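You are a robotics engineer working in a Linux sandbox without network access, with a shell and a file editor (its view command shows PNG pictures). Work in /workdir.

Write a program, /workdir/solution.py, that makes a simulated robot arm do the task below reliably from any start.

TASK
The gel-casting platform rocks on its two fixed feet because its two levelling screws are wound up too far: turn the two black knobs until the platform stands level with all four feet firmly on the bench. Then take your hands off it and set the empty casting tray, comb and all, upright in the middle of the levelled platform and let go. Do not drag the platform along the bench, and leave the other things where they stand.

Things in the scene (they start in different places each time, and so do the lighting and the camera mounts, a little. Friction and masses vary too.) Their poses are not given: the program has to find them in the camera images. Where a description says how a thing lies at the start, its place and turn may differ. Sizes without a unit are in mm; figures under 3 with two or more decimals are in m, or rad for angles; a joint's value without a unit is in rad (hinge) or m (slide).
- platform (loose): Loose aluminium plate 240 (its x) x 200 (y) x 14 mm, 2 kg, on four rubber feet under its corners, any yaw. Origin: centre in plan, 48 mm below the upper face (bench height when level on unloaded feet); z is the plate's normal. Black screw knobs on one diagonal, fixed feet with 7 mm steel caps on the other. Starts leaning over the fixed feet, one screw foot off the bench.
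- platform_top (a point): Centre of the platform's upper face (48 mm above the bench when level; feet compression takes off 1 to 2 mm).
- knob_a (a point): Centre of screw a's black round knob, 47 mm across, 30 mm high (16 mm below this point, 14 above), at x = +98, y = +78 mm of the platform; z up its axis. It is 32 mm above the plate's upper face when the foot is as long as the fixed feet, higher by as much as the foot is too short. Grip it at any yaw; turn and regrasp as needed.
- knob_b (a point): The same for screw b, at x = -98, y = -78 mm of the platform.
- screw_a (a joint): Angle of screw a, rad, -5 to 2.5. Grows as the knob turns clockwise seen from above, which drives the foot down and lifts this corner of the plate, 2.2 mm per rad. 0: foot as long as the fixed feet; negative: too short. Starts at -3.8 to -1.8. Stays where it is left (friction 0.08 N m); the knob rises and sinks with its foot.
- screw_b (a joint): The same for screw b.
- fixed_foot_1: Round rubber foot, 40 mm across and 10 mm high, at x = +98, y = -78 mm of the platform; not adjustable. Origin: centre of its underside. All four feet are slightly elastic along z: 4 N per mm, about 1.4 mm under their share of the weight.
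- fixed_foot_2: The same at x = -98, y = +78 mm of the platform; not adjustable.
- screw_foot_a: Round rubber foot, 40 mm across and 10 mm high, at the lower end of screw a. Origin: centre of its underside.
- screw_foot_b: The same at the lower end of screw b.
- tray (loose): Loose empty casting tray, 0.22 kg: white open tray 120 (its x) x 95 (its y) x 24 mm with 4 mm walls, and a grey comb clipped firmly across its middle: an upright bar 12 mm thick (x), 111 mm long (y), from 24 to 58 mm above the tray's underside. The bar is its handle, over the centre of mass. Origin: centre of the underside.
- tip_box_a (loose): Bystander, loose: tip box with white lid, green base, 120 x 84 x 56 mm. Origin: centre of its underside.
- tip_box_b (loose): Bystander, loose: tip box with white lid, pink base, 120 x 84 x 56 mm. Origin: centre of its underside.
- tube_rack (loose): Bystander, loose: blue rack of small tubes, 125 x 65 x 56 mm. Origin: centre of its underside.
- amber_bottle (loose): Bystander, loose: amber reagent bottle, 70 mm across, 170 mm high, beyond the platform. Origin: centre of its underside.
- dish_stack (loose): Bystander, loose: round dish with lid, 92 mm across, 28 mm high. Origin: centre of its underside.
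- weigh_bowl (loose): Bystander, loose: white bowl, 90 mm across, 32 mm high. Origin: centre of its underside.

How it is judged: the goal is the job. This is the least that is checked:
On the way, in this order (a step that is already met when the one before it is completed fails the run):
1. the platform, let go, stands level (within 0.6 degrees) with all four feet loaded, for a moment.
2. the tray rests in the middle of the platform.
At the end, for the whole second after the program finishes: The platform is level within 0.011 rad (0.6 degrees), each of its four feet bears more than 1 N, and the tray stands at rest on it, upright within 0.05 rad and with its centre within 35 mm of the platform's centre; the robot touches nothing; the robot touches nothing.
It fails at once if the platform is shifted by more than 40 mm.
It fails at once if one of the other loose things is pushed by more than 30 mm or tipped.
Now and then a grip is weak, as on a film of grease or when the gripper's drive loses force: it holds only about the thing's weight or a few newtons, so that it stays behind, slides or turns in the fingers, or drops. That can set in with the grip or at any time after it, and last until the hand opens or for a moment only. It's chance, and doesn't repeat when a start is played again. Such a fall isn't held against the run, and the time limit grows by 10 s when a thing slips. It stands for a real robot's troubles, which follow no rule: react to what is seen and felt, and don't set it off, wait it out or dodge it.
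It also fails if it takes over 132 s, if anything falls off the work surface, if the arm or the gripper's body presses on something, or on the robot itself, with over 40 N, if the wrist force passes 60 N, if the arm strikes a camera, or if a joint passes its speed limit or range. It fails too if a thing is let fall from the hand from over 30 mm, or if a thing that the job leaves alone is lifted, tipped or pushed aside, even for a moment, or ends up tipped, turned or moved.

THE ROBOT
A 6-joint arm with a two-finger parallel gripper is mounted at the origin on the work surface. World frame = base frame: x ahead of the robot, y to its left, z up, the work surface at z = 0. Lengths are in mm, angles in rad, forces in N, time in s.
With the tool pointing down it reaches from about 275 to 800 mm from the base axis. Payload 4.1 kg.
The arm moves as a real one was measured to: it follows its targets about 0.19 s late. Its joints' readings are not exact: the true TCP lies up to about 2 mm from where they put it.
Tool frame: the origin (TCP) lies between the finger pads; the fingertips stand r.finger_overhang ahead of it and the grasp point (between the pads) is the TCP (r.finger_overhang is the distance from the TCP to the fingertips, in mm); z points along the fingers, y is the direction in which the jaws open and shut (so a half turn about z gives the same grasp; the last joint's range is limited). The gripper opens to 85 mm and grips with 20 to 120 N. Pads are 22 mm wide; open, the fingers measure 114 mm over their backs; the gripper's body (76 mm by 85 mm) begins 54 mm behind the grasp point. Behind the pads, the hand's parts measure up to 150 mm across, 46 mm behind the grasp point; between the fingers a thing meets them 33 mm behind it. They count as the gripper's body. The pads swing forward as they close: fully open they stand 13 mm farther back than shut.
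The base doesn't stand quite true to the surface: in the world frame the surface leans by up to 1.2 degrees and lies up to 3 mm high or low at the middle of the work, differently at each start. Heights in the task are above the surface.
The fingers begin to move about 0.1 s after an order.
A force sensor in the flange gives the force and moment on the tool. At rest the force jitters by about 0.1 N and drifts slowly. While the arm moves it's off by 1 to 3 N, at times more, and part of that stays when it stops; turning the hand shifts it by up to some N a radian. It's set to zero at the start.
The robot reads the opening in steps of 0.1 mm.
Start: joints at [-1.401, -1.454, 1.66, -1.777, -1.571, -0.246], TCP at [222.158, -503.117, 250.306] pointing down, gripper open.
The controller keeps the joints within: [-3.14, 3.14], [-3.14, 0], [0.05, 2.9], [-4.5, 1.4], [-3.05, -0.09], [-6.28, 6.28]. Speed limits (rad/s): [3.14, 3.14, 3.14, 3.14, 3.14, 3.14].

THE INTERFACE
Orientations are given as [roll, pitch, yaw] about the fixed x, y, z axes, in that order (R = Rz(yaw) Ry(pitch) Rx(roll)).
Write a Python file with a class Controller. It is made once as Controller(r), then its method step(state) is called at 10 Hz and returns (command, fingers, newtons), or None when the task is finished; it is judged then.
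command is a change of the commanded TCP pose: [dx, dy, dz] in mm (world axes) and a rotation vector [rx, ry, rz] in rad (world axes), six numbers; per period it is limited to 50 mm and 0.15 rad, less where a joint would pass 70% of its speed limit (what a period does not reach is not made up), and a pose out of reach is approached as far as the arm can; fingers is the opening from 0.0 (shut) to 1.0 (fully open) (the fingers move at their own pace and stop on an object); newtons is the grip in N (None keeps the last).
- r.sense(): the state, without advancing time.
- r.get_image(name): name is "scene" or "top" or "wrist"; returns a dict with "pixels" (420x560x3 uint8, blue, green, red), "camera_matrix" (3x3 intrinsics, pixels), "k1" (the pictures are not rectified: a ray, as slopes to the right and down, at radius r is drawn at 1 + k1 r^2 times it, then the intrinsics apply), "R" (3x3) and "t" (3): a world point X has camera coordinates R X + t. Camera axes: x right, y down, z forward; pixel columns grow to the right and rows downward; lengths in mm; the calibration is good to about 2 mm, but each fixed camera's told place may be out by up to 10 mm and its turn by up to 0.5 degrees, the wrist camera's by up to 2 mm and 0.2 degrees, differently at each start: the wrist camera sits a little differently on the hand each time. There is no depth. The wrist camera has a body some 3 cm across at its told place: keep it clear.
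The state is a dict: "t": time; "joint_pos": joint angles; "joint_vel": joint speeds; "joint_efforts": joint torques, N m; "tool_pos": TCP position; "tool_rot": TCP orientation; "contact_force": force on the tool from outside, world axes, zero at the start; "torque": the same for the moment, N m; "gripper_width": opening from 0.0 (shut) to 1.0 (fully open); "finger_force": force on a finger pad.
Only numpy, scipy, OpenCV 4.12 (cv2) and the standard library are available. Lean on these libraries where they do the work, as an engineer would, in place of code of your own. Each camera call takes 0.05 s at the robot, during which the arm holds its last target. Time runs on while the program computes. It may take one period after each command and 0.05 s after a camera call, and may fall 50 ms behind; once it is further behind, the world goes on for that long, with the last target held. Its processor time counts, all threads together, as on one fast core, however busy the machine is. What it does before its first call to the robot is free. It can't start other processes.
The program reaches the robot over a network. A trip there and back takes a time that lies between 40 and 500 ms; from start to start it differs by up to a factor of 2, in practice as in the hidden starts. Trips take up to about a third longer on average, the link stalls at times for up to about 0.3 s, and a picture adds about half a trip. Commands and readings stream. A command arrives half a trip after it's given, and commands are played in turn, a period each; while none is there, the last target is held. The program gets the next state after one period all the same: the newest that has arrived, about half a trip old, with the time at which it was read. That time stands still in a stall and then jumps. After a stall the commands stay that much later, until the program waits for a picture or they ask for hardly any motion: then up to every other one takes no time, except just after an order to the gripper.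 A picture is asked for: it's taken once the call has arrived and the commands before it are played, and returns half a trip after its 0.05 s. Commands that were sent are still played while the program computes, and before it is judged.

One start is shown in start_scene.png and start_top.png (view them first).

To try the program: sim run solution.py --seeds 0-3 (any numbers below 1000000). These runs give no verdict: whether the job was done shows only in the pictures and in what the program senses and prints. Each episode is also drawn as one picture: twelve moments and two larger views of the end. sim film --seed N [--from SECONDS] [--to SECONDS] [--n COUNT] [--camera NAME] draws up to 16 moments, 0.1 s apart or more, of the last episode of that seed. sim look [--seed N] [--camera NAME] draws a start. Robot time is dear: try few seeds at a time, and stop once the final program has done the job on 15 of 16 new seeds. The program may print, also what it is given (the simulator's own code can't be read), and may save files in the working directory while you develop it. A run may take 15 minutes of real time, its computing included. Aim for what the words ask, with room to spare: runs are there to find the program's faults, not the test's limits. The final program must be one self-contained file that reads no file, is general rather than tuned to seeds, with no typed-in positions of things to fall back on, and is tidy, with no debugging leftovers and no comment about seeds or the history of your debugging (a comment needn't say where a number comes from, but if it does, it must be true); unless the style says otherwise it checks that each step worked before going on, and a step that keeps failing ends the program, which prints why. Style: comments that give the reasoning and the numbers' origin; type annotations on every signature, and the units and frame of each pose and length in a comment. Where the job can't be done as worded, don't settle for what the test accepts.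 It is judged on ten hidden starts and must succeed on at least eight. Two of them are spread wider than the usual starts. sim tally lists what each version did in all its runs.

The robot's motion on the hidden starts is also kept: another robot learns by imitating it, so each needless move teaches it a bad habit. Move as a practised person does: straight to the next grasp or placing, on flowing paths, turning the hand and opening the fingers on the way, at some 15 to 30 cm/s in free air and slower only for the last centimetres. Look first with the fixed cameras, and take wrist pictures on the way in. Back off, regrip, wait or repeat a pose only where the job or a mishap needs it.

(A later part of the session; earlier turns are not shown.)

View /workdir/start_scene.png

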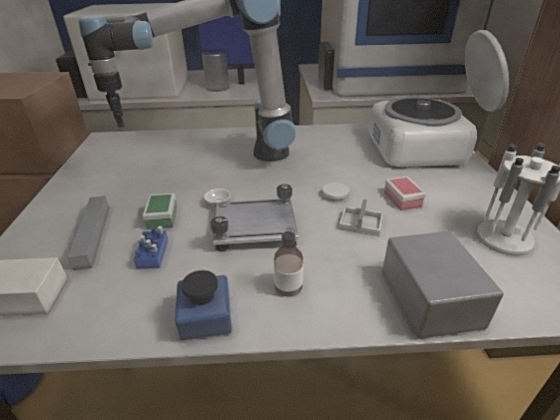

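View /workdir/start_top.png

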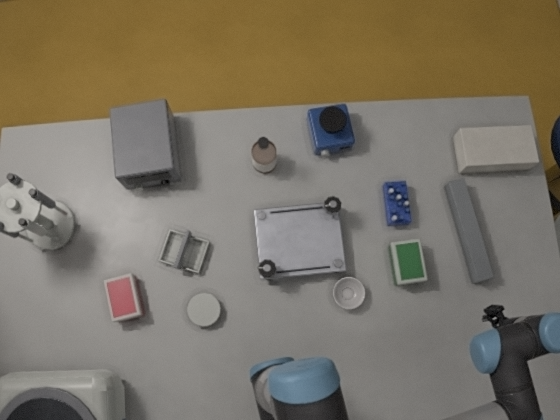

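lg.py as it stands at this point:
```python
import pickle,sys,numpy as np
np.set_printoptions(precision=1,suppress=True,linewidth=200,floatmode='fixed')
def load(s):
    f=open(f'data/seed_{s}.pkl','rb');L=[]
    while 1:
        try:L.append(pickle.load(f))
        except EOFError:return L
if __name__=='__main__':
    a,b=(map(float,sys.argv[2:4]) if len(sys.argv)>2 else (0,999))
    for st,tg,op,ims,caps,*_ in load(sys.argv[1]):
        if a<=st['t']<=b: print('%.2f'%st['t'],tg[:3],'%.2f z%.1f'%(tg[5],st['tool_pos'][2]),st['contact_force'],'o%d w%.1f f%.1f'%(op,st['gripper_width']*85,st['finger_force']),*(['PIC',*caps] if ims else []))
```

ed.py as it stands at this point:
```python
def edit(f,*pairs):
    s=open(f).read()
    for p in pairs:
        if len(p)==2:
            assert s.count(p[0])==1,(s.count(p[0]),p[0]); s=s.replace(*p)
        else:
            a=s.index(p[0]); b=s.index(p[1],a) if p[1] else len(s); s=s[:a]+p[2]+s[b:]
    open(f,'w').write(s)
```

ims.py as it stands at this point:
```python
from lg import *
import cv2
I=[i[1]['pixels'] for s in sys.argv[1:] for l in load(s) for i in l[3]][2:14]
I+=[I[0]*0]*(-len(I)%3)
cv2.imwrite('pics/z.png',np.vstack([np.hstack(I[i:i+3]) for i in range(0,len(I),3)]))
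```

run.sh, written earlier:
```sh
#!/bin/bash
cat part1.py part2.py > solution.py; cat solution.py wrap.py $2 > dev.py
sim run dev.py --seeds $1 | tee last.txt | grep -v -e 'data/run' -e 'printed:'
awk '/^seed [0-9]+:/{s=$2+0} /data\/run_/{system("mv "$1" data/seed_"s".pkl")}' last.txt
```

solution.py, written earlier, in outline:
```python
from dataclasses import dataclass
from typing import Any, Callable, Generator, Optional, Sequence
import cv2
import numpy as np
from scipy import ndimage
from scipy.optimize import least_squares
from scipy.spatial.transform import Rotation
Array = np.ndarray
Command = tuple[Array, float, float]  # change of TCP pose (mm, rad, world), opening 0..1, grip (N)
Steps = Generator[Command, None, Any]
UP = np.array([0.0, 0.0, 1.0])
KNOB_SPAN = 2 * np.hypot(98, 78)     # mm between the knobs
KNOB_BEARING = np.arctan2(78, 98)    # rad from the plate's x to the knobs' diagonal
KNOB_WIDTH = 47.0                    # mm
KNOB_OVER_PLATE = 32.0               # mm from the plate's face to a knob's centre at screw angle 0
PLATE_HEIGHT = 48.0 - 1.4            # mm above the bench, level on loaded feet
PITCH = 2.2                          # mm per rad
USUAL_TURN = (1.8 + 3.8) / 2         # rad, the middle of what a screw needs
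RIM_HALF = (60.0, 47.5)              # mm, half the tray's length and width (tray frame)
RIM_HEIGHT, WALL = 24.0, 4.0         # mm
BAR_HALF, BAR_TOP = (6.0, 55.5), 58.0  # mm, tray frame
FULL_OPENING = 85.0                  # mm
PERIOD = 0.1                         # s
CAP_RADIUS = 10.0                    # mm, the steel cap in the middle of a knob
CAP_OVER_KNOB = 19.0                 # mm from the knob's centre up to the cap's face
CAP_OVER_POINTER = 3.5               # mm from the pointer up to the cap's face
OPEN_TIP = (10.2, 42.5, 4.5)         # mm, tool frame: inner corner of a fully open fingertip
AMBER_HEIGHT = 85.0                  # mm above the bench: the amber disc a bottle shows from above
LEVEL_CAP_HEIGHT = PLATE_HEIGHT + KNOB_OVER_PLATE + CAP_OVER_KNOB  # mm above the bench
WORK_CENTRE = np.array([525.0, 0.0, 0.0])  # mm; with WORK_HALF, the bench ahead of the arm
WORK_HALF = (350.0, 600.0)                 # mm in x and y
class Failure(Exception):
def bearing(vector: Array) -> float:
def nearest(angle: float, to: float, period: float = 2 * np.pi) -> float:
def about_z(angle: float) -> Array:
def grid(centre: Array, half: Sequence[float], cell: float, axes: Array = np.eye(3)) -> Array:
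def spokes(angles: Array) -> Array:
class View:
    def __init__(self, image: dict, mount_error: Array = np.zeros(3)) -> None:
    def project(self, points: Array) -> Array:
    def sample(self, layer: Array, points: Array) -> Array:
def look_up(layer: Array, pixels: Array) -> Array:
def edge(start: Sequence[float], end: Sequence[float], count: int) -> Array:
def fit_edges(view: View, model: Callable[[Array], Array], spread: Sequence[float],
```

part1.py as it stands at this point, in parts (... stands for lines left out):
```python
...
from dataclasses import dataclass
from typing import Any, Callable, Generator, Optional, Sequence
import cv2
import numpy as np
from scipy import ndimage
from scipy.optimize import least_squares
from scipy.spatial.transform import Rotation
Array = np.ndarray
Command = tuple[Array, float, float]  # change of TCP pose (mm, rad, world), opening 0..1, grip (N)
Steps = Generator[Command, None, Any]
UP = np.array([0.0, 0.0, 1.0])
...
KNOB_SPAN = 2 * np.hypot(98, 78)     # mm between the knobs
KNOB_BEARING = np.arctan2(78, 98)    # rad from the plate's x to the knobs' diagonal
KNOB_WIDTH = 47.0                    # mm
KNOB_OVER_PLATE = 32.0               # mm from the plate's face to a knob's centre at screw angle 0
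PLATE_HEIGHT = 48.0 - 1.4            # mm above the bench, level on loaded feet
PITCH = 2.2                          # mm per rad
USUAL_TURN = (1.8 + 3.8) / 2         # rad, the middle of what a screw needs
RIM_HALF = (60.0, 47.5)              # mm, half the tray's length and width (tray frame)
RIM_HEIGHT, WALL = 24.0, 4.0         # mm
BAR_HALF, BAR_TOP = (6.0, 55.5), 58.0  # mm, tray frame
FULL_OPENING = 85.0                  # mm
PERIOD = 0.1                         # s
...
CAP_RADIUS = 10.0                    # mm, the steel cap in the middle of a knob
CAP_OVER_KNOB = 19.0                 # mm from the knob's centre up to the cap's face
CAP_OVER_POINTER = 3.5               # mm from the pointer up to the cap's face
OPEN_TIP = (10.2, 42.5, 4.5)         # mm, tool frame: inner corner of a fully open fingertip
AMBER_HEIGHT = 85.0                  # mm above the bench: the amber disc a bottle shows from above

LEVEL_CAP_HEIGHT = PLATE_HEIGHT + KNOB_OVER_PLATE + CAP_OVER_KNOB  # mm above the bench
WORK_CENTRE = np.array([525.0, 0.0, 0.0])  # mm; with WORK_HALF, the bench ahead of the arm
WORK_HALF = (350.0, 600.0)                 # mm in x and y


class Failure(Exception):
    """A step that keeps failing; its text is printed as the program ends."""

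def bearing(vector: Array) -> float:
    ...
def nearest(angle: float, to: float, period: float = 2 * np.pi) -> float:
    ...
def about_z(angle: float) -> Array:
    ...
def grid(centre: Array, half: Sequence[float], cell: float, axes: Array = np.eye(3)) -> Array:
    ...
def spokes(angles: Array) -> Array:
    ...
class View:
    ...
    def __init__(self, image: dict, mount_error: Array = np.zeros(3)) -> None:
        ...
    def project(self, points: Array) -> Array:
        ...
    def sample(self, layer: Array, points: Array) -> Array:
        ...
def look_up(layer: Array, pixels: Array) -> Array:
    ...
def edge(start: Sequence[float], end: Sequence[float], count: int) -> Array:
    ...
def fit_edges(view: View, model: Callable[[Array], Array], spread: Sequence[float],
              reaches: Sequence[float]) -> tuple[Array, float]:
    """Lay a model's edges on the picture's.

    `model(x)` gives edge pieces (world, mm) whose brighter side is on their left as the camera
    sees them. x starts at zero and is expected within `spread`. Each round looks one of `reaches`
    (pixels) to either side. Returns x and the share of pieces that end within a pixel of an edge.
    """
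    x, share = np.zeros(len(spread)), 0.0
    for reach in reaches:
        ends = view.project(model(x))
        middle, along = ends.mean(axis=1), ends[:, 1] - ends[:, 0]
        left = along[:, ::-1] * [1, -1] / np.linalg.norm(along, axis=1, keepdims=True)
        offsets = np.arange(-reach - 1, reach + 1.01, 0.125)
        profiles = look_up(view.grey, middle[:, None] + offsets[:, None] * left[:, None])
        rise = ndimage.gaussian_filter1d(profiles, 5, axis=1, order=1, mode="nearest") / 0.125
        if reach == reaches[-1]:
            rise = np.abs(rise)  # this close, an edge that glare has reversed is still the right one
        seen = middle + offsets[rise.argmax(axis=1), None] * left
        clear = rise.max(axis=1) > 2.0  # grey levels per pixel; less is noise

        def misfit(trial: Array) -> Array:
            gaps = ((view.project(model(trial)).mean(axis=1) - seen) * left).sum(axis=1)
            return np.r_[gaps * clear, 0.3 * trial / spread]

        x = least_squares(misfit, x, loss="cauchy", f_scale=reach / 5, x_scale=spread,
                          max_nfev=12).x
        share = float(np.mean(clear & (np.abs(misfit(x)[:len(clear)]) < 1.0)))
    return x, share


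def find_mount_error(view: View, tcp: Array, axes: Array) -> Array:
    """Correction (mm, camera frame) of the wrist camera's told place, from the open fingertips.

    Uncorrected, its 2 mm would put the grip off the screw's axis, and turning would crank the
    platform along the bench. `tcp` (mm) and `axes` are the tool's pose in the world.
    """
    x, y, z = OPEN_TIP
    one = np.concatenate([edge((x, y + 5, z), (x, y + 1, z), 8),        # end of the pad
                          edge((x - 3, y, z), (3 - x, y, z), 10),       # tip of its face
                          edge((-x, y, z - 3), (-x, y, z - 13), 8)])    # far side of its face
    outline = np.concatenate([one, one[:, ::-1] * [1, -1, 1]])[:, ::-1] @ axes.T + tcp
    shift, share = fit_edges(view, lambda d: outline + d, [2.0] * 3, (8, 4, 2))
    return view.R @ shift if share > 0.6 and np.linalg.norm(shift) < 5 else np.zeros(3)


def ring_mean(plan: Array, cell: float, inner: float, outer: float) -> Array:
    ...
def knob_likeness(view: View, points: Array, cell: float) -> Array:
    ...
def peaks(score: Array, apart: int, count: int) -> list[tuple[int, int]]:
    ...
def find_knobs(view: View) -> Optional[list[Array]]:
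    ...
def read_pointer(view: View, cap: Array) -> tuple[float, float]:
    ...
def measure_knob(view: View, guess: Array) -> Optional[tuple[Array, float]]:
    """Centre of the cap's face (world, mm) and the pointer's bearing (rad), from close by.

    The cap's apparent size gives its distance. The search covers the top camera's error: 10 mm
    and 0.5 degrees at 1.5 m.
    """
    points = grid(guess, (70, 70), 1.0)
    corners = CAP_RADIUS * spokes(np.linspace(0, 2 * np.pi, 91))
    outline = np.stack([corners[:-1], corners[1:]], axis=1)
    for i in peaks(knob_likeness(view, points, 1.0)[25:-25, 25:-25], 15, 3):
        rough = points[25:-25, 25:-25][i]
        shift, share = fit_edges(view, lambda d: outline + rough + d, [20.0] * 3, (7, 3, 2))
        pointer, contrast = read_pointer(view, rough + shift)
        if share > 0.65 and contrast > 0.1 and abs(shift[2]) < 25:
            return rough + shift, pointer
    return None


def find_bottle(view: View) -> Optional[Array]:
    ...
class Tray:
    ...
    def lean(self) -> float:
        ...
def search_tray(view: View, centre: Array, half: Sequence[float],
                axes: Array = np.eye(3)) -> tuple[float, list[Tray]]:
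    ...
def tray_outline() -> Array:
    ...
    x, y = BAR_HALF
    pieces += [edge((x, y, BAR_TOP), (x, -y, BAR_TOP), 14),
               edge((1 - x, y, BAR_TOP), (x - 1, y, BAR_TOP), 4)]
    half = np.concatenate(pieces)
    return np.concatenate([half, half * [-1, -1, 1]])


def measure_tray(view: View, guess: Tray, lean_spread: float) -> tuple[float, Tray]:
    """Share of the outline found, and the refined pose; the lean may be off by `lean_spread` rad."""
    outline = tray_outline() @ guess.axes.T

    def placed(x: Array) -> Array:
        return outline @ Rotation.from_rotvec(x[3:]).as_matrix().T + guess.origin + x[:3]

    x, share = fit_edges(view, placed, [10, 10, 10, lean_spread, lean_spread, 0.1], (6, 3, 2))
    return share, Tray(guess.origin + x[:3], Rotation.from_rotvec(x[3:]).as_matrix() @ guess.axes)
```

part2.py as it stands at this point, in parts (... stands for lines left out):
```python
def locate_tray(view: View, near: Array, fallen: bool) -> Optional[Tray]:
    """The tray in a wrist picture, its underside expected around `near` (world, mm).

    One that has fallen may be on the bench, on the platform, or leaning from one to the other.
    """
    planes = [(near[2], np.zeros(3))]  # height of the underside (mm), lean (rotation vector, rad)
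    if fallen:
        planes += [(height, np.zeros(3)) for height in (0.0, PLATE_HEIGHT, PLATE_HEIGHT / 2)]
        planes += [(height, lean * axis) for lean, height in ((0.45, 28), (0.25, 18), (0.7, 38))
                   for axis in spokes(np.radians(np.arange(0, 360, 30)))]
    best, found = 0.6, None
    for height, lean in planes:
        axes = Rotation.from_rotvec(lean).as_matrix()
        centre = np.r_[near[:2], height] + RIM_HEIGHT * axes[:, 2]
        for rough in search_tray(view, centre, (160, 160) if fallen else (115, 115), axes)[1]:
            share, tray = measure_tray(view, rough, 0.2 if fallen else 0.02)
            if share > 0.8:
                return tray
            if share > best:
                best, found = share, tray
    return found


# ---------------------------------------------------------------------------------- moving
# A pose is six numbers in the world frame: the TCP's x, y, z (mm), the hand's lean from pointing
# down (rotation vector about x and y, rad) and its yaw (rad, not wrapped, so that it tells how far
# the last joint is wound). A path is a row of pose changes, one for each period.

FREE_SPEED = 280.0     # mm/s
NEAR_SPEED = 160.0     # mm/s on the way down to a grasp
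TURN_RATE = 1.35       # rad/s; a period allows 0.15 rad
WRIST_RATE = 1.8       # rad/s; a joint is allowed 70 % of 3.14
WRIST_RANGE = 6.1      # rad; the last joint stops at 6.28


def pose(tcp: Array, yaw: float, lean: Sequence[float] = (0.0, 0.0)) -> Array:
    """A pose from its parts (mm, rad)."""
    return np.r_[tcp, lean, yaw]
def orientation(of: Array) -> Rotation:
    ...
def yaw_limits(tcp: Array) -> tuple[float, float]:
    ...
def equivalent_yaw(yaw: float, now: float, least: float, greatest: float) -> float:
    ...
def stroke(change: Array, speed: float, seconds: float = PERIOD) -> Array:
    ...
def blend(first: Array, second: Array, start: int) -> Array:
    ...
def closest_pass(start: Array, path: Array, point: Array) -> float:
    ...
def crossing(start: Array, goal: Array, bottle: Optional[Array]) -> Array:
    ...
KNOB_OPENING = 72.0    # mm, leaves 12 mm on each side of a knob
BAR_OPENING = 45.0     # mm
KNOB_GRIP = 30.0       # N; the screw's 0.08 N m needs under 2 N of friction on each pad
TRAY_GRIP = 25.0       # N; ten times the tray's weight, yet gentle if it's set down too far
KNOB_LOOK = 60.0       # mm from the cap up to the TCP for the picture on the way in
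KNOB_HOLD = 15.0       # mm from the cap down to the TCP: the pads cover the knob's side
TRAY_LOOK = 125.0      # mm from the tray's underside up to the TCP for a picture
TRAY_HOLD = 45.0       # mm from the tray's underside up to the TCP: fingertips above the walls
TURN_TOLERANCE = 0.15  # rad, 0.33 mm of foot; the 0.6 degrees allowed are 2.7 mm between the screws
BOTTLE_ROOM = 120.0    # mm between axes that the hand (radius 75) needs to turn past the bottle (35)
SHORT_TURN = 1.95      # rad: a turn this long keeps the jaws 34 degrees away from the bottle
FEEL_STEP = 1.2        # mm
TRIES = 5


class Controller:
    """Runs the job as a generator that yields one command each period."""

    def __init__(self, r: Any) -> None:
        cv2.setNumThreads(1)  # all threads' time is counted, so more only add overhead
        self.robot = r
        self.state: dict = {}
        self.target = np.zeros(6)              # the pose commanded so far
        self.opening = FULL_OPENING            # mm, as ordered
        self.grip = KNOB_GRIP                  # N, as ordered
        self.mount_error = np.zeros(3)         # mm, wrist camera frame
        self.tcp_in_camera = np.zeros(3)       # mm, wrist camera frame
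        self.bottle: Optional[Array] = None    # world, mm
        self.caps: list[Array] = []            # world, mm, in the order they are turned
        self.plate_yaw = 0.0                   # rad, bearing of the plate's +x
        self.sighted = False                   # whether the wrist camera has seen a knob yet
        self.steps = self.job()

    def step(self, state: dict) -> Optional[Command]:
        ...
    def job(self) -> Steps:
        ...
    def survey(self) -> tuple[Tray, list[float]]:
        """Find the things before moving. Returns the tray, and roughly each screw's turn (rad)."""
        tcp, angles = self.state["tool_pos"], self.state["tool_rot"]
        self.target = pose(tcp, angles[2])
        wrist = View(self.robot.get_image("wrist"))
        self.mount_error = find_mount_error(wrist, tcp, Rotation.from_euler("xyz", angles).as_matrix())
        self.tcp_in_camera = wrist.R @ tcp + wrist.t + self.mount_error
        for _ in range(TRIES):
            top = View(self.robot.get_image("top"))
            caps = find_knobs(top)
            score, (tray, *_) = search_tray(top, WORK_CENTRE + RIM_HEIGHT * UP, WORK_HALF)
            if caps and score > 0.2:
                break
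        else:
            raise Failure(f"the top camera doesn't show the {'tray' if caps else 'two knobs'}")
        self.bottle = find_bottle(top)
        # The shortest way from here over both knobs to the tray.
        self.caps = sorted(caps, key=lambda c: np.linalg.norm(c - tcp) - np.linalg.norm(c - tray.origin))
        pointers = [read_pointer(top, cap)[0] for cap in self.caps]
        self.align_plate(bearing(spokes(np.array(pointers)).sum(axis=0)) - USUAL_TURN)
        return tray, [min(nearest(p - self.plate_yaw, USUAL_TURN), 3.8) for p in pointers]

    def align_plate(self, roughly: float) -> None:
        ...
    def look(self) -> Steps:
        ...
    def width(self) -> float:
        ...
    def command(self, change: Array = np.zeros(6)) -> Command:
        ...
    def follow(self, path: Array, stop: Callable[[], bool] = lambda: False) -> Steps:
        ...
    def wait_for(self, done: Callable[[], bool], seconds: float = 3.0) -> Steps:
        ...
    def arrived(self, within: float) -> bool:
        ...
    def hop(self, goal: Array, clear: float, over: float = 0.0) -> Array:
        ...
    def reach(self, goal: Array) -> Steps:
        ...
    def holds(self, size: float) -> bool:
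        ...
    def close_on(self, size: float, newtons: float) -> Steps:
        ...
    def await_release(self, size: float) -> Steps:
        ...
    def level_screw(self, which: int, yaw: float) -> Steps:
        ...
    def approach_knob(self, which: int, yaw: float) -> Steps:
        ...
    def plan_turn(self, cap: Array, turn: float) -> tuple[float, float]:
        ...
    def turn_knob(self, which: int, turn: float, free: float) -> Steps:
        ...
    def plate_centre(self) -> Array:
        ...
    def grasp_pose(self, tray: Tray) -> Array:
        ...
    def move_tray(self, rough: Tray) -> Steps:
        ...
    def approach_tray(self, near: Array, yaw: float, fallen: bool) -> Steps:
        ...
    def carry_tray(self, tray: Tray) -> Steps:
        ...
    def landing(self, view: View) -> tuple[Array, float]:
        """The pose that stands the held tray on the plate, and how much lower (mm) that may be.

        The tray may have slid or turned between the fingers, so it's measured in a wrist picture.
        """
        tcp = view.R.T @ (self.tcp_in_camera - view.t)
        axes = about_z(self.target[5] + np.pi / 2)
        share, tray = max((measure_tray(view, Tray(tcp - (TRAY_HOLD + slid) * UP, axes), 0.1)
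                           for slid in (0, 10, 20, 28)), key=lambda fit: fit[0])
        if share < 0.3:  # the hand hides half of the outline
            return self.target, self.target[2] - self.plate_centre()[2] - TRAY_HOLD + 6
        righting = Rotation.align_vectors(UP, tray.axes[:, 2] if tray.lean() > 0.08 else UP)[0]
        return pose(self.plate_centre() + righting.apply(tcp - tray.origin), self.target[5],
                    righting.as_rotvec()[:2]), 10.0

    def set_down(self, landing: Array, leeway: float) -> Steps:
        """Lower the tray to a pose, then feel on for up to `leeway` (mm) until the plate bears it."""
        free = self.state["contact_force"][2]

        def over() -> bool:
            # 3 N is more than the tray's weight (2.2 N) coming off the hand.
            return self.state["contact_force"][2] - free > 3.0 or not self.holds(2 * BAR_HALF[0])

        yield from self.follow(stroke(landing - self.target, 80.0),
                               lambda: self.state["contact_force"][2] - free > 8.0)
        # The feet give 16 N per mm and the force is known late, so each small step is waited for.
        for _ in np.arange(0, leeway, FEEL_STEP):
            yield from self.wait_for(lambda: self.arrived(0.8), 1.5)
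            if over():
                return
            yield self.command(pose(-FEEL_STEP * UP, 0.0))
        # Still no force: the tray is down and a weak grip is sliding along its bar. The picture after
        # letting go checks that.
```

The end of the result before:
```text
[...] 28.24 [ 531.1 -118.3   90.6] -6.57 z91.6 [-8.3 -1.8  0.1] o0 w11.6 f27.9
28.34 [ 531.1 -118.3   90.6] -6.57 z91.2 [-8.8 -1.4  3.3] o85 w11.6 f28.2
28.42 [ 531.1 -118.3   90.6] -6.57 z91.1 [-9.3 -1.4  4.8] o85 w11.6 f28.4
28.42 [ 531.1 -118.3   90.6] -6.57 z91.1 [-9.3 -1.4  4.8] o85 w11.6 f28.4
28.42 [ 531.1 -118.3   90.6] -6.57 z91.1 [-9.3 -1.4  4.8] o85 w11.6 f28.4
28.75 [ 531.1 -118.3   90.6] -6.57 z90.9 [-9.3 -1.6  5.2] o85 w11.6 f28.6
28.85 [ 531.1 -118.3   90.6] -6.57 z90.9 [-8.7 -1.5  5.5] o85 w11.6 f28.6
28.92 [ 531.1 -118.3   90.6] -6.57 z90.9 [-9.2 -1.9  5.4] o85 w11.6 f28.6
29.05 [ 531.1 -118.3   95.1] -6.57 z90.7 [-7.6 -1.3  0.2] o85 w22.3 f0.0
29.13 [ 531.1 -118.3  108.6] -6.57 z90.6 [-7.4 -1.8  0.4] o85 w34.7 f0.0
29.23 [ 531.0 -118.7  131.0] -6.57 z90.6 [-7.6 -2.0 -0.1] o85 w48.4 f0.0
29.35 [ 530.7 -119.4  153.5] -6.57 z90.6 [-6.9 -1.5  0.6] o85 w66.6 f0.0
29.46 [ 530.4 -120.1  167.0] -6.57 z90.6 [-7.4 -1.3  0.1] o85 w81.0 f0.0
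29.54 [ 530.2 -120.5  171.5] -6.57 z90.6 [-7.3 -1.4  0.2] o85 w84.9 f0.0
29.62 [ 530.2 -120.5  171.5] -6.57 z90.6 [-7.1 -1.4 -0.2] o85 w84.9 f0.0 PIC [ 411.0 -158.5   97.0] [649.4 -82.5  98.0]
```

```bash
cd /workdir; cat > t7.py <<'E'
from lg import *
from solution import *
L=load(0); P=[(i,l) for l in L for i in l[3]]; O=[]
w=View(P[0][0][1],L[0][5]); tc=w.R@L[0][0]['tool_pos']+w.t
i,l=P[7]; v=View(i[1],l[5]); tcp=v.R.T@(tc-v.t); print(tcp)
for slid in(0,10):
    g=Tray(tcp-(45+slid)*UP,about_z(i[3][5]+np.pi/2)); q,T=measure_tray(v,g,.1); print(q,tcp-T.origin,T.lean())
    im=cv2.resize(v.colour,None,fx=3,fy=3,interpolation=cv2.INTER_CUBIC)
    for X,c in((g,(0,0,255)),(T,(0,255,0))):
        for e in (3*v.project(tray_outline()@X.axes.T+X.origin)+1).astype(int).tolist(): cv2.line(im,e[0],e[1],c)
    O.append(im[400:1200,300:1250])
cv2.imwrite('pics/z.png',np.hstack(O))
E
python3 t7.py
```

View /workdir/pics/z.png

```text
[ 532.2 -139.7  121.4]
0.6351351351351351 [ 0.5 -0.7 45.1] 0.020938485810746865
0.6486486486486487 [ 0.9  2.2 53.7] 0.06848003552067958
```

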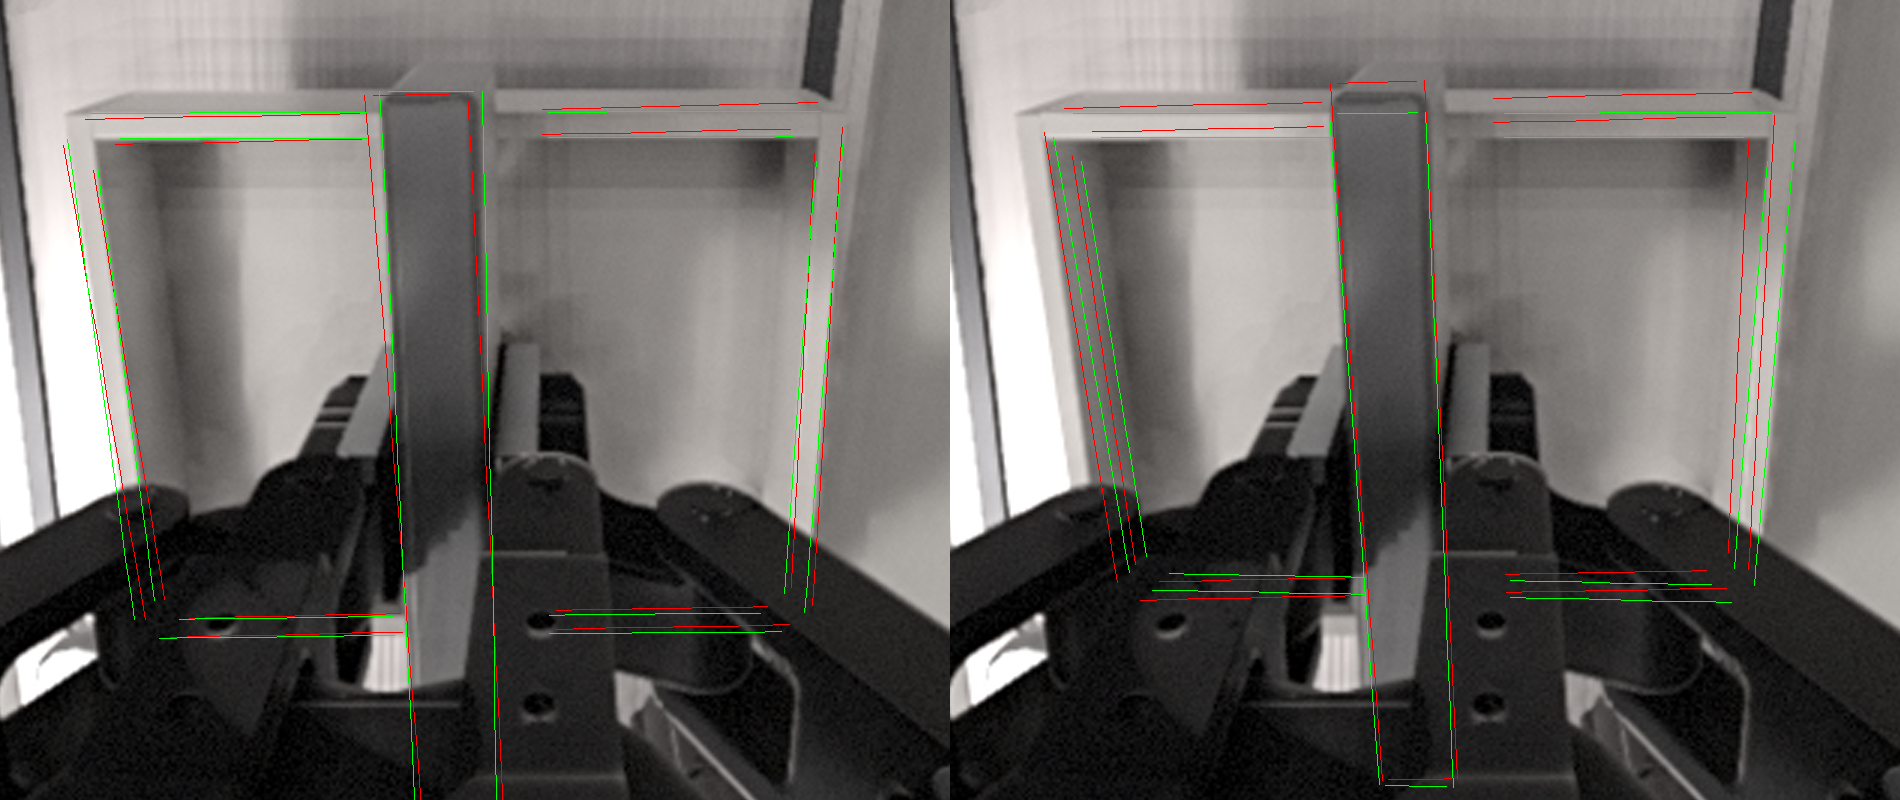

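```bash
cd /workdir; python3 - <<'E'
from ed import edit
edit('part1.py',
("        if reach == reaches[-1]:","        seen = middle +",""),
("def measure_tray(","    def placed",'''def measure_tray(view: View, guess: Tray, lean_spread: float, held: bool = False) -> tuple[float, Tray]:
    """Share of the outline found, and the refined pose; the lean may be off by `lean_spread` rad."""
    outline = tray_outline()
    if held:
        outline = outline[outline[:, 0, 1] > -15]  # the camera is toward +y; the hand hides the rest
    outline = outline @ guess.axes.T

'''))
edit('part2.py',
("        self.tcp_in_camera = np.zeros(3)       # mm, wrist camera frame\n","        self.tcp_in_camera = np.zeros(3)       # mm, wrist camera frame\n        self.tool_in_camera = np.eye(3)        # the tool's axes in that frame\n"),
("        self.mount_error = find_mount_error(wrist, tcp, Rotation.from_euler(\"xyz\", angles).as_matrix())\n",
 "        axes = Rotation.from_euler(\"xyz\", angles).as_matrix()\n        self.mount_error = find_mount_error(wrist, tcp, axes)\n        self.tool_in_camera = wrist.R @ axes\n"),
("        axes = about_z(self.target[5] + np.pi / 2)","        righting =",'''        tray = locate_held_tray(view, tcp, view.R.T @ self.tool_in_camera)
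        if tray is None:
            return self.target, self.target[2] - self.plate_centre()[2] - TRAY_HOLD + 6
'''),
("    return found\n",'''    return found


def locate_held_tray(view: View, tcp: Array, tool_axes: Array) -> Optional[Tray]:
    """The tray in the fingers, whose pose in the world is `tcp` (mm) and `tool_axes`."""
    gripped = tool_axes[:, [1, 0, 2]] * [1, 1, -1]
    best, found = 0.5, None
    for swung in (0.0, 0.15, -0.15, 0.3, -0.3):  # rad about the jaws' axis
        axes = gripped @ Rotation.from_rotvec([swung, 0, 0]).as_matrix()
        for slid in range(0, 31, 6):  # mm; any farther and the bar has left the pads
            guess = Tray(tcp - (TRAY_HOLD + slid) * axes[:, 2], axes)
            share, tray = measure_tray(view, guess, 0.05, held=True)
            if share > 0.7:
                return tray
            if share > best:
                best, found = share, tray
    return found
'''),
("TRAY_HOLD = 45.0       # mm from the tray's underside up to the TCP: fingertips above the walls\n",""),
("self.arrived(0.8), 1.5","self.arrived(1.0), 1.5"),
("FEEL_STEP = 1.2 ","FEEL_STEP = 1.5 "),
("        return pose(self.plate_centre() + righting.apply(tcp - tray.origin), self.target[5],",
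 "        # Aim 1 mm low: the arm stops about that far short of its target, and a touch is wanted.\n        return pose(self.plate_centre() + righting.apply(tcp - tray.origin) - UP, self.target[5],"),
)
edit('part1.py',("WORK_CENTRE = np","TRAY_HOLD = 45.0  # mm from the tray's underside up to the TCP: the fingertips stay above the walls\nWORK_CENTRE = np"))
E
cat >> wrap.py <<'E'
_mt=measure_tray
def measure_tray(v,g,l,held=False):
    r=_mt(v,g,l,held)
    if r[0]>.5: print('   tray fit held=%d %.2f'%(held,r[0]),r[1].origin.round(1),(r[1].origin-g.origin).round(1),round(r[1].lean(),3))
    return r
_mk=measure_knob
_fe=fit_edges
def fit_edges(*a):
    r=_fe(*a); fit_edges.q=r[1]; return r
def measure_knob(v,g):
    r=_mk(v,g); print('   knob',r and (r[0].round(1),(r[0]-g).round(1),round(r[1],2),round(read_pointer(v,r[0])[1],2)),round(fit_edges.q,2)); return r
E
./run.sh 1
```

```text
seed 1: ran (29.53 s, 0.38 s of it while the program computed)
  peaks (forces smoothed over 0.04 s; joint_speed as a share of its limit): {'wrist_N': 12.72, 'joint_speed': 0.42}
       knob (array([591.1,  16.3, 103.3]), array([ 8.1, -9.7,  5.7]), 2.27, 0.65) 0.97
       knob (array([588.9,  16.8,  96.5]), array([-0.8, -0.4, -1.1]), 4.85, 0.74) 1.0
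    Screw 1 turned from -3.74 to -0.04 rad.
       knob (array([412.9, 194.4,  99.6]), array([-4.2, -1.9,  2. ]), 1.27, 0.65) 0.94
       knob None 0.26
       knob (array([414.1, 194.2,  96.7]), array([ 1.3, -0.2, -3. ]), 4.85, 0.68) 0.98
    Screw 2 turned from -2.74 to -0.03 rad.
       tray fit held=0 0.95 [360.5 400.7   1.2] [-0.2 -0.5  1.2] 0.021
       tray fit held=1 0.84 [500.7 105.7  84.2] [-0.6 -0.2  0.4] 0.01
       tray fit held=0 0.93 [501.5 105.1  45.7] [-0.8  1.1  0.2] 0.018
    The tray stands 0.4 mm from the platform's centre.
seed 1 drawn, picture: /workdir/pics/film_20_1.png
1 run
```

```bash
cd /workdir; python3 ims.py 1; python3 lg.py 1 23 40
```

View /workdir/pics/z.png

```text
23.02 [402.2 315.0 156.7] -3.41 z106.2 [-8.7  5.3 -2.4] o0 w11.6 f27.9
23.12 [413.9 290.3 156.7] -3.41 z127.6 [-9.7  5.3 -3.3] o0 w11.6 f27.9
23.23 [425.6 265.7 156.7] -3.41 z143.0 [-8.2  5.6 -1.4] o0 w11.6 f27.8
23.32 [437.3 241.0 156.7] -3.41 z151.2 [-11.0   6.4  -1.3] o0 w11.6 f27.8
23.43 [448.9 216.4 156.7] -3.41 z154.8 [-9.3  7.1 -1.6] o0 w11.6 f27.8
23.52 [460.6 191.8 156.7] -3.41 z155.9 [-8.8  5.7 -2.7] o0 w11.6 f27.8
23.62 [472.3 167.1 156.7] -3.41 z156.3 [-8.9  4.6 -1.3] o0 w11.6 f27.9
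23.73 [484.0 142.5 156.7] -3.41 z156.5 [-11.2   5.0  -2.8] o0 w11.6 f27.9
23.82 [493.7 121.9 156.7] -3.41 z156.5 [-7.5  4.2 -2.1] o0 w11.6 f27.9
23.93 [499.6 109.6 154.7] -3.41 z156.6 [-8.7  4.9 -1.8] o0 w11.6 f27.9
24.02 [501.5 105.5 148.6] -3.41 z156.6 [-8.5  6.7 -2.4] o0 w11.6 f27.9
24.10 [501.5 105.5 138.6] -3.41 z156.5 [-10.3   5.1  -1.3] o0 w11.6 f27.9
24.19 [501.5 105.5 128.6] -3.41 z156.5 [-8.9  4.9 -0.4] o0 w11.6 f27.9
24.33 [501.5 105.5 122.6] -3.41 z156.5 [-8.2  2.8 -1.5] o0 w11.6 f27.9
24.43 [501.5 105.5 120.6] -3.41 z156.1 [-7.9  3.7 -1.9] o0 w11.6 f27.9
24.52 [501.5 105.5 119.3] -3.41 z154.2 [-7.5  4.6 -2.5] o0 w11.6 f27.9 PIC [588.9  16.8  96.5] [414.1 194.2  96.7]
25.18 [501.6 105.6 115.3] -3.41 z120.9 [-8.5  5.4 -1.3] o0 w11.6 f27.9
25.29 [501.7 105.6 108.8] -3.41 z120.6 [-8.3  5.4 -1.0] o0 w11.6 f27.9
25.40 [501.9 105.7 101.0] -3.41 z120.5 [-8.6  5.4 -0.9] o0 w11.6 f27.9
25.48 [502.0 105.7  94.4] -3.41 z120.4 [-8.6  5.1 -1.3] o0 w11.6 f27.9
25.59 [502.1 105.7  90.5] -3.41 z120.0 [-8.9  5.6 -0.9] o0 w11.6 f27.9
25.70 [502.1 105.7  89.2] -3.41 z118.1 [-7.8  5.2 -1.2] o0 w11.6 f27.9
25.79 [502.1 105.7  89.2] -3.41 z114.5 [-9.0  5.1 -1.6] o0 w11.6 f27.9
25.90 [502.1 105.7  89.2] -3.41 z108.2 [-8.9  5.8 -1.6] o0 w11.6 f27.9
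26.00 [502.1 105.7  89.2] -3.41 z101.9 [-8.9  4.9 -1.0] o0 w11.6 f27.9
26.08 [502.1 105.7  89.2] -3.41 z97.1 [-8.1  4.7 -1.5] o0 w11.6 f27.9
26.18 [502.1 105.7  89.2] -3.41 z92.9 [-9.0  5.4 -2.1] o0 w11.6 f27.9
26.27 [502.1 105.7  89.2] -3.41 z90.7 [-9.0  5.5  3.0] o0 w11.6 f28.4
26.38 [502.1 105.7  89.2] -3.41 z90.1 [-11.3   5.5  10.0] o85 w11.6 f29.4
26.50 [502.1 105.7  89.2] -3.41 z90.0 [-11.7   5.4  11.5] o85 w11.6 f29.7
26.58 [502.1 105.7  89.2] -3.41 z89.9 [-11.6   5.2  12.2] o85 w11.6 f29.8
26.69 [502.1 105.7  89.2] -3.41 z89.9 [-12.1   5.2  12.8] o85 w11.6 f29.8
26.79 [502.1 105.7  89.2] -3.41 z89.9 [-11.7   5.3  12.7] o85 w11.6 f29.8
26.90 [502.1 105.7  93.7] -3.41 z89.5 [-8.7  5.4  0.5] o85 w18.6 f0.0
27.00 [502.1 105.7 107.3] -3.41 z89.2 [-8.3  4.7  0.1] o85 w33.4 f0.0
27.06 [502.0 105.7 129.9] -3.41 z89.2 [-8.6  5.3  0.0] o85 w42.1 f0.0
27.20 [501.8 105.6 152.5] -3.41 z89.2 [-8.6  4.9 -0.1] o85 w63.0 f0.0
27.28 [501.6 105.6 166.0] -3.41 z89.2 [-8.8  4.7 -0.2] o85 w74.6 f0.0
27.38 [501.5 105.5 170.6] -3.41 z89.7 [-8.6  5.4 -0.3] o85 w84.8 f0.0
27.50 [501.5 105.5 170.6] -3.41 z94.4 [-9.3  4.7 -0.9] o85 w84.9 f0.0 PIC [588.9  16.8  96.5] [414.1 194.2  96.7]
```

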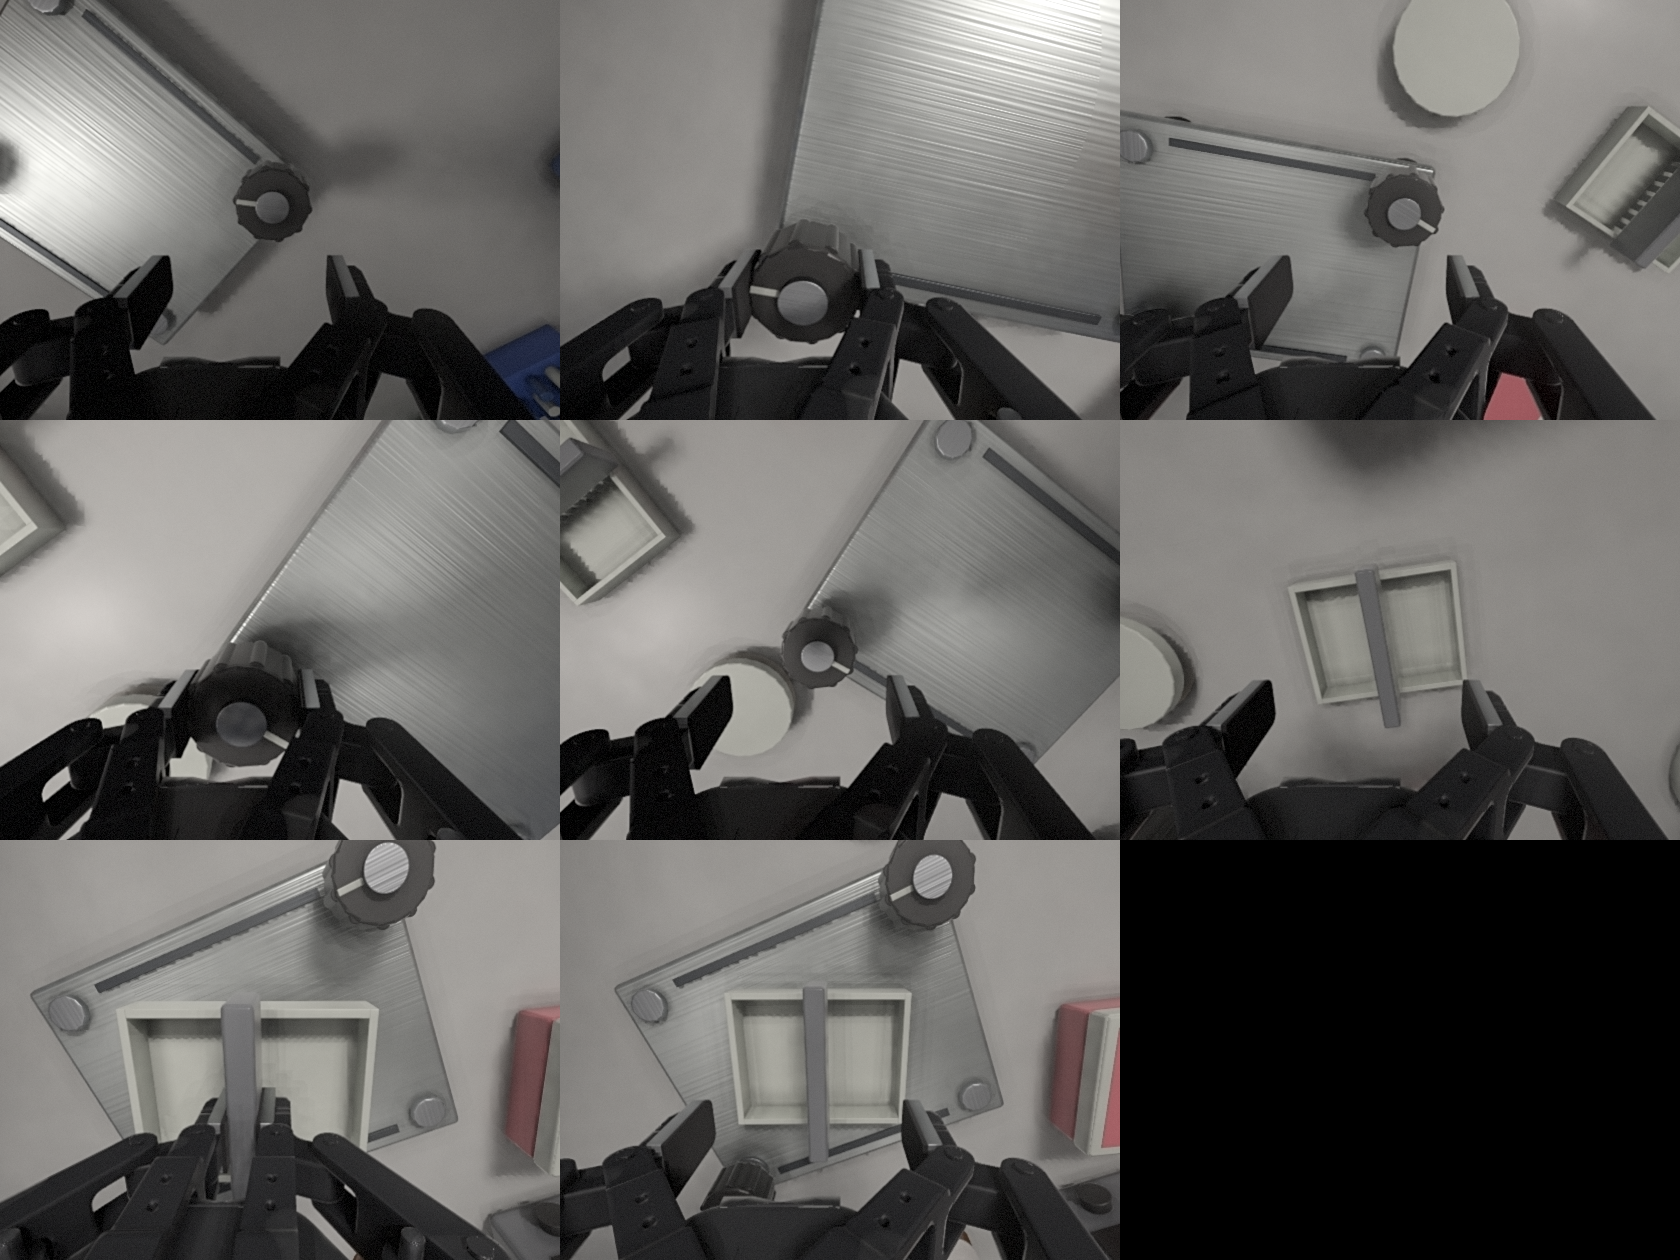

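```bash
cd /workdir; python3 - <<'E'
from ed import edit
edit('part1.py',
("    for i in peaks(knob_likeness(view, points, 1.0)","        shift, share",'''    inside = np.s_[25:-25, 25:-25]
    likely = [points[inside][i] for i in peaks(knob_likeness(view, points, 1.0)[inside], 15, 3)]
    # The guess itself comes first: between the black fingers a knob has no bright ground.
    for rough in [guess] + likely:
'''),("share > 0.65 and","share > 0.7 and"))
edit('part2.py',("# Aim 1 mm low: the arm","# Aim 0.5 mm low: the arm"),("tray.origin) - UP,","tray.origin) - 0.5 * UP,"))
E
./run.sh 2-5;  ./run.sh 206; ./run.sh 200
```

```text
seed 2: ran (29.38 s, 0.34 s of it while the program computed)
  peaks (forces smoothed over 0.04 s; joint_speed as a share of its limit): {'wrist_N': 18.18, 'joint_speed': 0.42}
       knob (array([ 612. , -207.4,   97.8]), array([-3. ,  0.6,  0.2]), 4.14, 0.82) 1.0
       knob (array([ 608.3, -205.1,   95. ]), array([-0.9, -0.1, -2.7]), 1.57, 0.51) 1.0
    Screw 1 turned from -2.62 to -0.06 rad.
       knob (array([460. ,  -2.7, 101.7]), array([-6. , -1.2,  4.1]), 4.29, 0.87) 1.0
       knob (array([461.5,  -3.8,  94.1]), array([ 1.5, -1.1, -2.4]), 1.57, 0.79) 0.97
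    Screw 2 turned from -2.76 to -0.04 rad.
       tray fit held=0 0.93 [614.6 261.1   1.4] [-0.4 -0.9  1.4] 0.011
       tray fit held=1 0.79 [ 534.8 -103.5   81.9] [-0.   0.5  0.2] 0.007
       tray fit held=0 0.88 [ 535.2 -104.5   43.3] [ 0.3 -0.  -0.2] 0.014
    The tray stands 0.3 mm from the platform's centre.
seed 3: ran (26.41 s, 0.33 s of it while the program computed)
  peaks (forces smoothed over 0.04 s; joint_speed as a share of its limit): {'wrist_N': 12.16, 'joint_speed': 0.42}
       knob (array([ 631.6, -220. ,   95.6]), array([ 0.6, 10. , -2. ]), 3.93, 0.65) 1.0
       knob (array([ 628. , -218.8,   96. ]), array([-0.9, -0.7,  0.8]), 1.62, 0.55) 1.0
    Screw 1 turned from -2.31 to -0.01 rad.
       knob (array([464.4, -30.7,  97.5]), array([-1.1, -0.7, -0.1]), 4.83, 0.72) 1.0
       knob (array([466.4, -33.2,  92.5]), array([-1. , -0.4, -3.4]), 1.64, 0.76) 0.96
    Screw 2 turned from -3.22 to -0.03 rad.
       tray fit held=0 0.85 [ 353.2 -238.5   -9.2] [-2.7 -2.2 -9.2] 0.015
       tray fit held=1 0.72 [ 531.2 -135.5   73.7] [0.3 0.5 0.4] 0.007
       tray fit held=0 0.84 [ 547.5 -125.9   41.5] [-1.5  0.1 -1.7] 0.012
    The tray stands 0.3 mm from the platform's centre.
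seed 4: ran (28.96 s, 0.43 s of it while the program computed)
  peaks (forces smoothed over 0.04 s; joint_speed as a share of its limit): {'wrist_N': 14.4, 'joint_speed': 0.42}
       knob (array([485.8, -95.7, 103.7]), array([ 6.8, -1.7,  6.1]), 2.67, 0.6) 0.94
       knob (array([486.1, -95.7,  97.3]), array([ 0.3,  0. , -1.7]), 0.3, 0.75) 0.93
    Screw 1 turned from -2.44 to -0.06 rad.
       knob (array([639.2, 102.7, 102.5]), array([-0.7,  2.3,  4.9]), 3.05, 0.63) 1.0
       knob (array([640.1, 102.2,  97.1]), array([ 1.2,  0.2, -1. ]), 0.3, 0.53) 1.0
    Screw 2 turned from -2.81 to -0.06 rad.
       tray fit held=0 0.91 [5.893e+02 2.907e+02 2.000e-01] [0.6 0.2 0.2] 0.017
       tray fit held=1 0.69 [562.1   3.3  84.3] [-0.9 -0.4 -0.1] 0.027
       tray fit held=1 0.69 [562.5   2.6  82.2] [-0.5 -1.2  3.8] 0.023
       tray fit held=1 0.71 [563.9   0.6  76.7] [ 0.9 -3.1  4.3] 0.057
       tray fit held=0 0.78 [561.2   6.   47.8] [ 0.9 -0.1  1.6] 0.021
       tray fit held=0 0.59 [554.6  -8.9  48.7] [ 1.1 -1.6  2.5] 0.054
    The tray stands 3.3 mm from the platform's centre.
seed 5: ran (27.39 s, 0.34 s of it while the program computed)
  peaks (forces smoothed over 0.04 s; joint_speed as a share of its limit): {'wrist_N': 14.06, 'joint_speed': 0.42}
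       knob (array([451.1,  43.4, 100.2]), array([2.1, 1.4, 2.6]), 5.34, 0.68) 1.0
       knob (array([450.8,  43.9,  97.1]), array([-1.2, -0.6, -0.7]), 3.19, 0.98) 1.0
    Screw 1 turned from -2.20 to -0.05 rad.
       knob (array([645.6, 202.8, 102.4]), array([-1.5,  3.4,  4.8]), 0.05, 0.83) 0.94
       knob (array([645.3, 202.7,  97.6]), array([ 0.3,  0.8, -0. ]), 3.18, 0.73) 0.94
    Screw 2 turned from -3.18 to -0.02 rad.
       tray fit held=0 0.98 [ 580.6 -215.2   -5.9] [-1.3 -1.1 -5.9] 0.02
       tray fit held=1 0.85 [547.8 123.4  84.5] [-0.1  0.6  0. ] 0.015
       tray fit held=0 0.93 [548.2 123.6  46.4] [ 0.1 -1.4  0.1] 0.018
    The tray stands 0.4 mm from the platform's centre.
seed 2 drawn, picture: /workdir/pics/film_24_2.png
seed 3 drawn, picture: /workdir/pics/film_24_3.png
seed 4 drawn, picture: /workdir/pics/film_24_4.png
seed 5 drawn, picture: /workdir/pics/film_24_5.png
4 run
seed 206: ran (32.23 s, 0.86 s of it while the program computed)
  peaks (forces smoothed over 0.04 s; joint_speed as a share of its limit): {'wrist_N': 18.11, 'joint_speed': 0.43}
       knob (array([495.8,  93.1, 100.8]), array([8.8, 1.1, 3.2]), 5.04, 0.56) 0.89
       knob (array([496.6,  92.8,  94. ]), array([-1.6,  0.8, -3.6]), 1.87, 0.66) 1.0
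    Screw 1 turned from -3.23 to -0.06 rad.
       knob (array([693.6, -62.5,  97.6]), array([ 1.8, -3.5,  0. ]), 4.24, 0.53) 0.92
       knob (array([693.8, -62.2,  93.6]), array([ 0.2,  0.2, -1.4]), 3.05, 0.69) 1.0
       knob (array([692.1, -61.4,  94.5]), array([-0.1,  0.1,  0.8]), 1.83, 0.72) 1.0
    Screw 2 turned from -2.44 to -0.03 rad.
       tray fit held=0 0.91 [ 619.7 -261.7   -2.6] [ 0.5 -2.5 -2.6] 0.009
       tray fit held=1 0.69 [594.3  14.8  81.9] [ 0.1 -0.5  0.5] 0.018
       tray fit held=1 0.68 [594.3  14.9  81.9] [ 0.1 -0.5  6.4] 0.017
       tray fit held=1 0.63 [598.1  14.7  73.6] [ 3.8 -0.6  4.1] 0.071
       tray fit held=1 0.68 [594.3  14.9  81.9] [ 3.3 -6.4 -0.1] 0.017
       tray fit held=1 0.51 [592.   19.3  80.8] [ 1.4 -2.7  4.7] 0.063
       tray fit held=1 0.56 [594.2  20.7  73.4] [ 4.1 -2.2  3.3] 0.092
       tray fit held=1 0.68 [594.3  14.8  82. ] [-3.1  5.4 -0. ] 0.018
       tray fit held=1 0.69 [594.3  14.8  81.9] [-3.6  6.2  5.9] 0.017
       tray fit held=1 0.64 [598.   14.7  73.8] [-0.3  6.9  3.7] 0.07
       tray fit held=1 0.51 [597.2   8.3  51.3] [-2.4  2.8 -1. ] 0.072
       tray fit held=0 0.87 [594.3  15.9  43.8] [ 1.7 -0.3  0.6] 0.008
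    The tray stands 0.2 mm from the platform's centre.
seed 206 drawn, picture: /workdir/pics/film_25_206.png
1 run
seed 200: ran (31.24 s, 0.26 s of it while the program computed)
  peaks (forces smoothed over 0.04 s; joint_speed as a share of its limit): {'wrist_N': 23.77, 'joint_speed': 0.43}
       knob (array([466.6, -28.7, 105.8]), array([ 7.6, 11.3,  8.2]), 3.04, 0.34) 0.86
       knob (array([466.3, -28.9,  95.3]), array([-0.3, -0.2, -6.2]), 6.13, 0.77) 0.96
    Screw 1 turned from -3.24 to -0.05 rad.
       knob (array([688.5,  84.5, 105.3]), array([-4.1, -0.8,  7.7]), 2.72, 0.74) 0.9
       knob (array([688.3,  84.7,  99.8]), array([-0.3,  0.2, -2.4]), 1.31, 0.77) 0.97
       knob (array([687.5,  84.6,  98.3]), array([-0.8, -0.2,  1.7]), 6.11, 0.76) 0.96
    Screw 2 turned from -2.92 to -0.03 rad.
       tray fit held=0 0.95 [ 559.2 -384.6    0.8] [ 1.6 -0.8  0.8] 0.011
       tray fit held=1 0.83 [576.5  27.4  84. ] [-0.2 -0.   0.4] 0.014
       tray fit held=0 0.89 [577.5  27.8  47.3] [-0.7  1.1  1.4] 0.014
    The tray stands 0.6 mm from the platform's centre.
seed 200 drawn, picture: /workdir/pics/film_26_200.png
1 run
```

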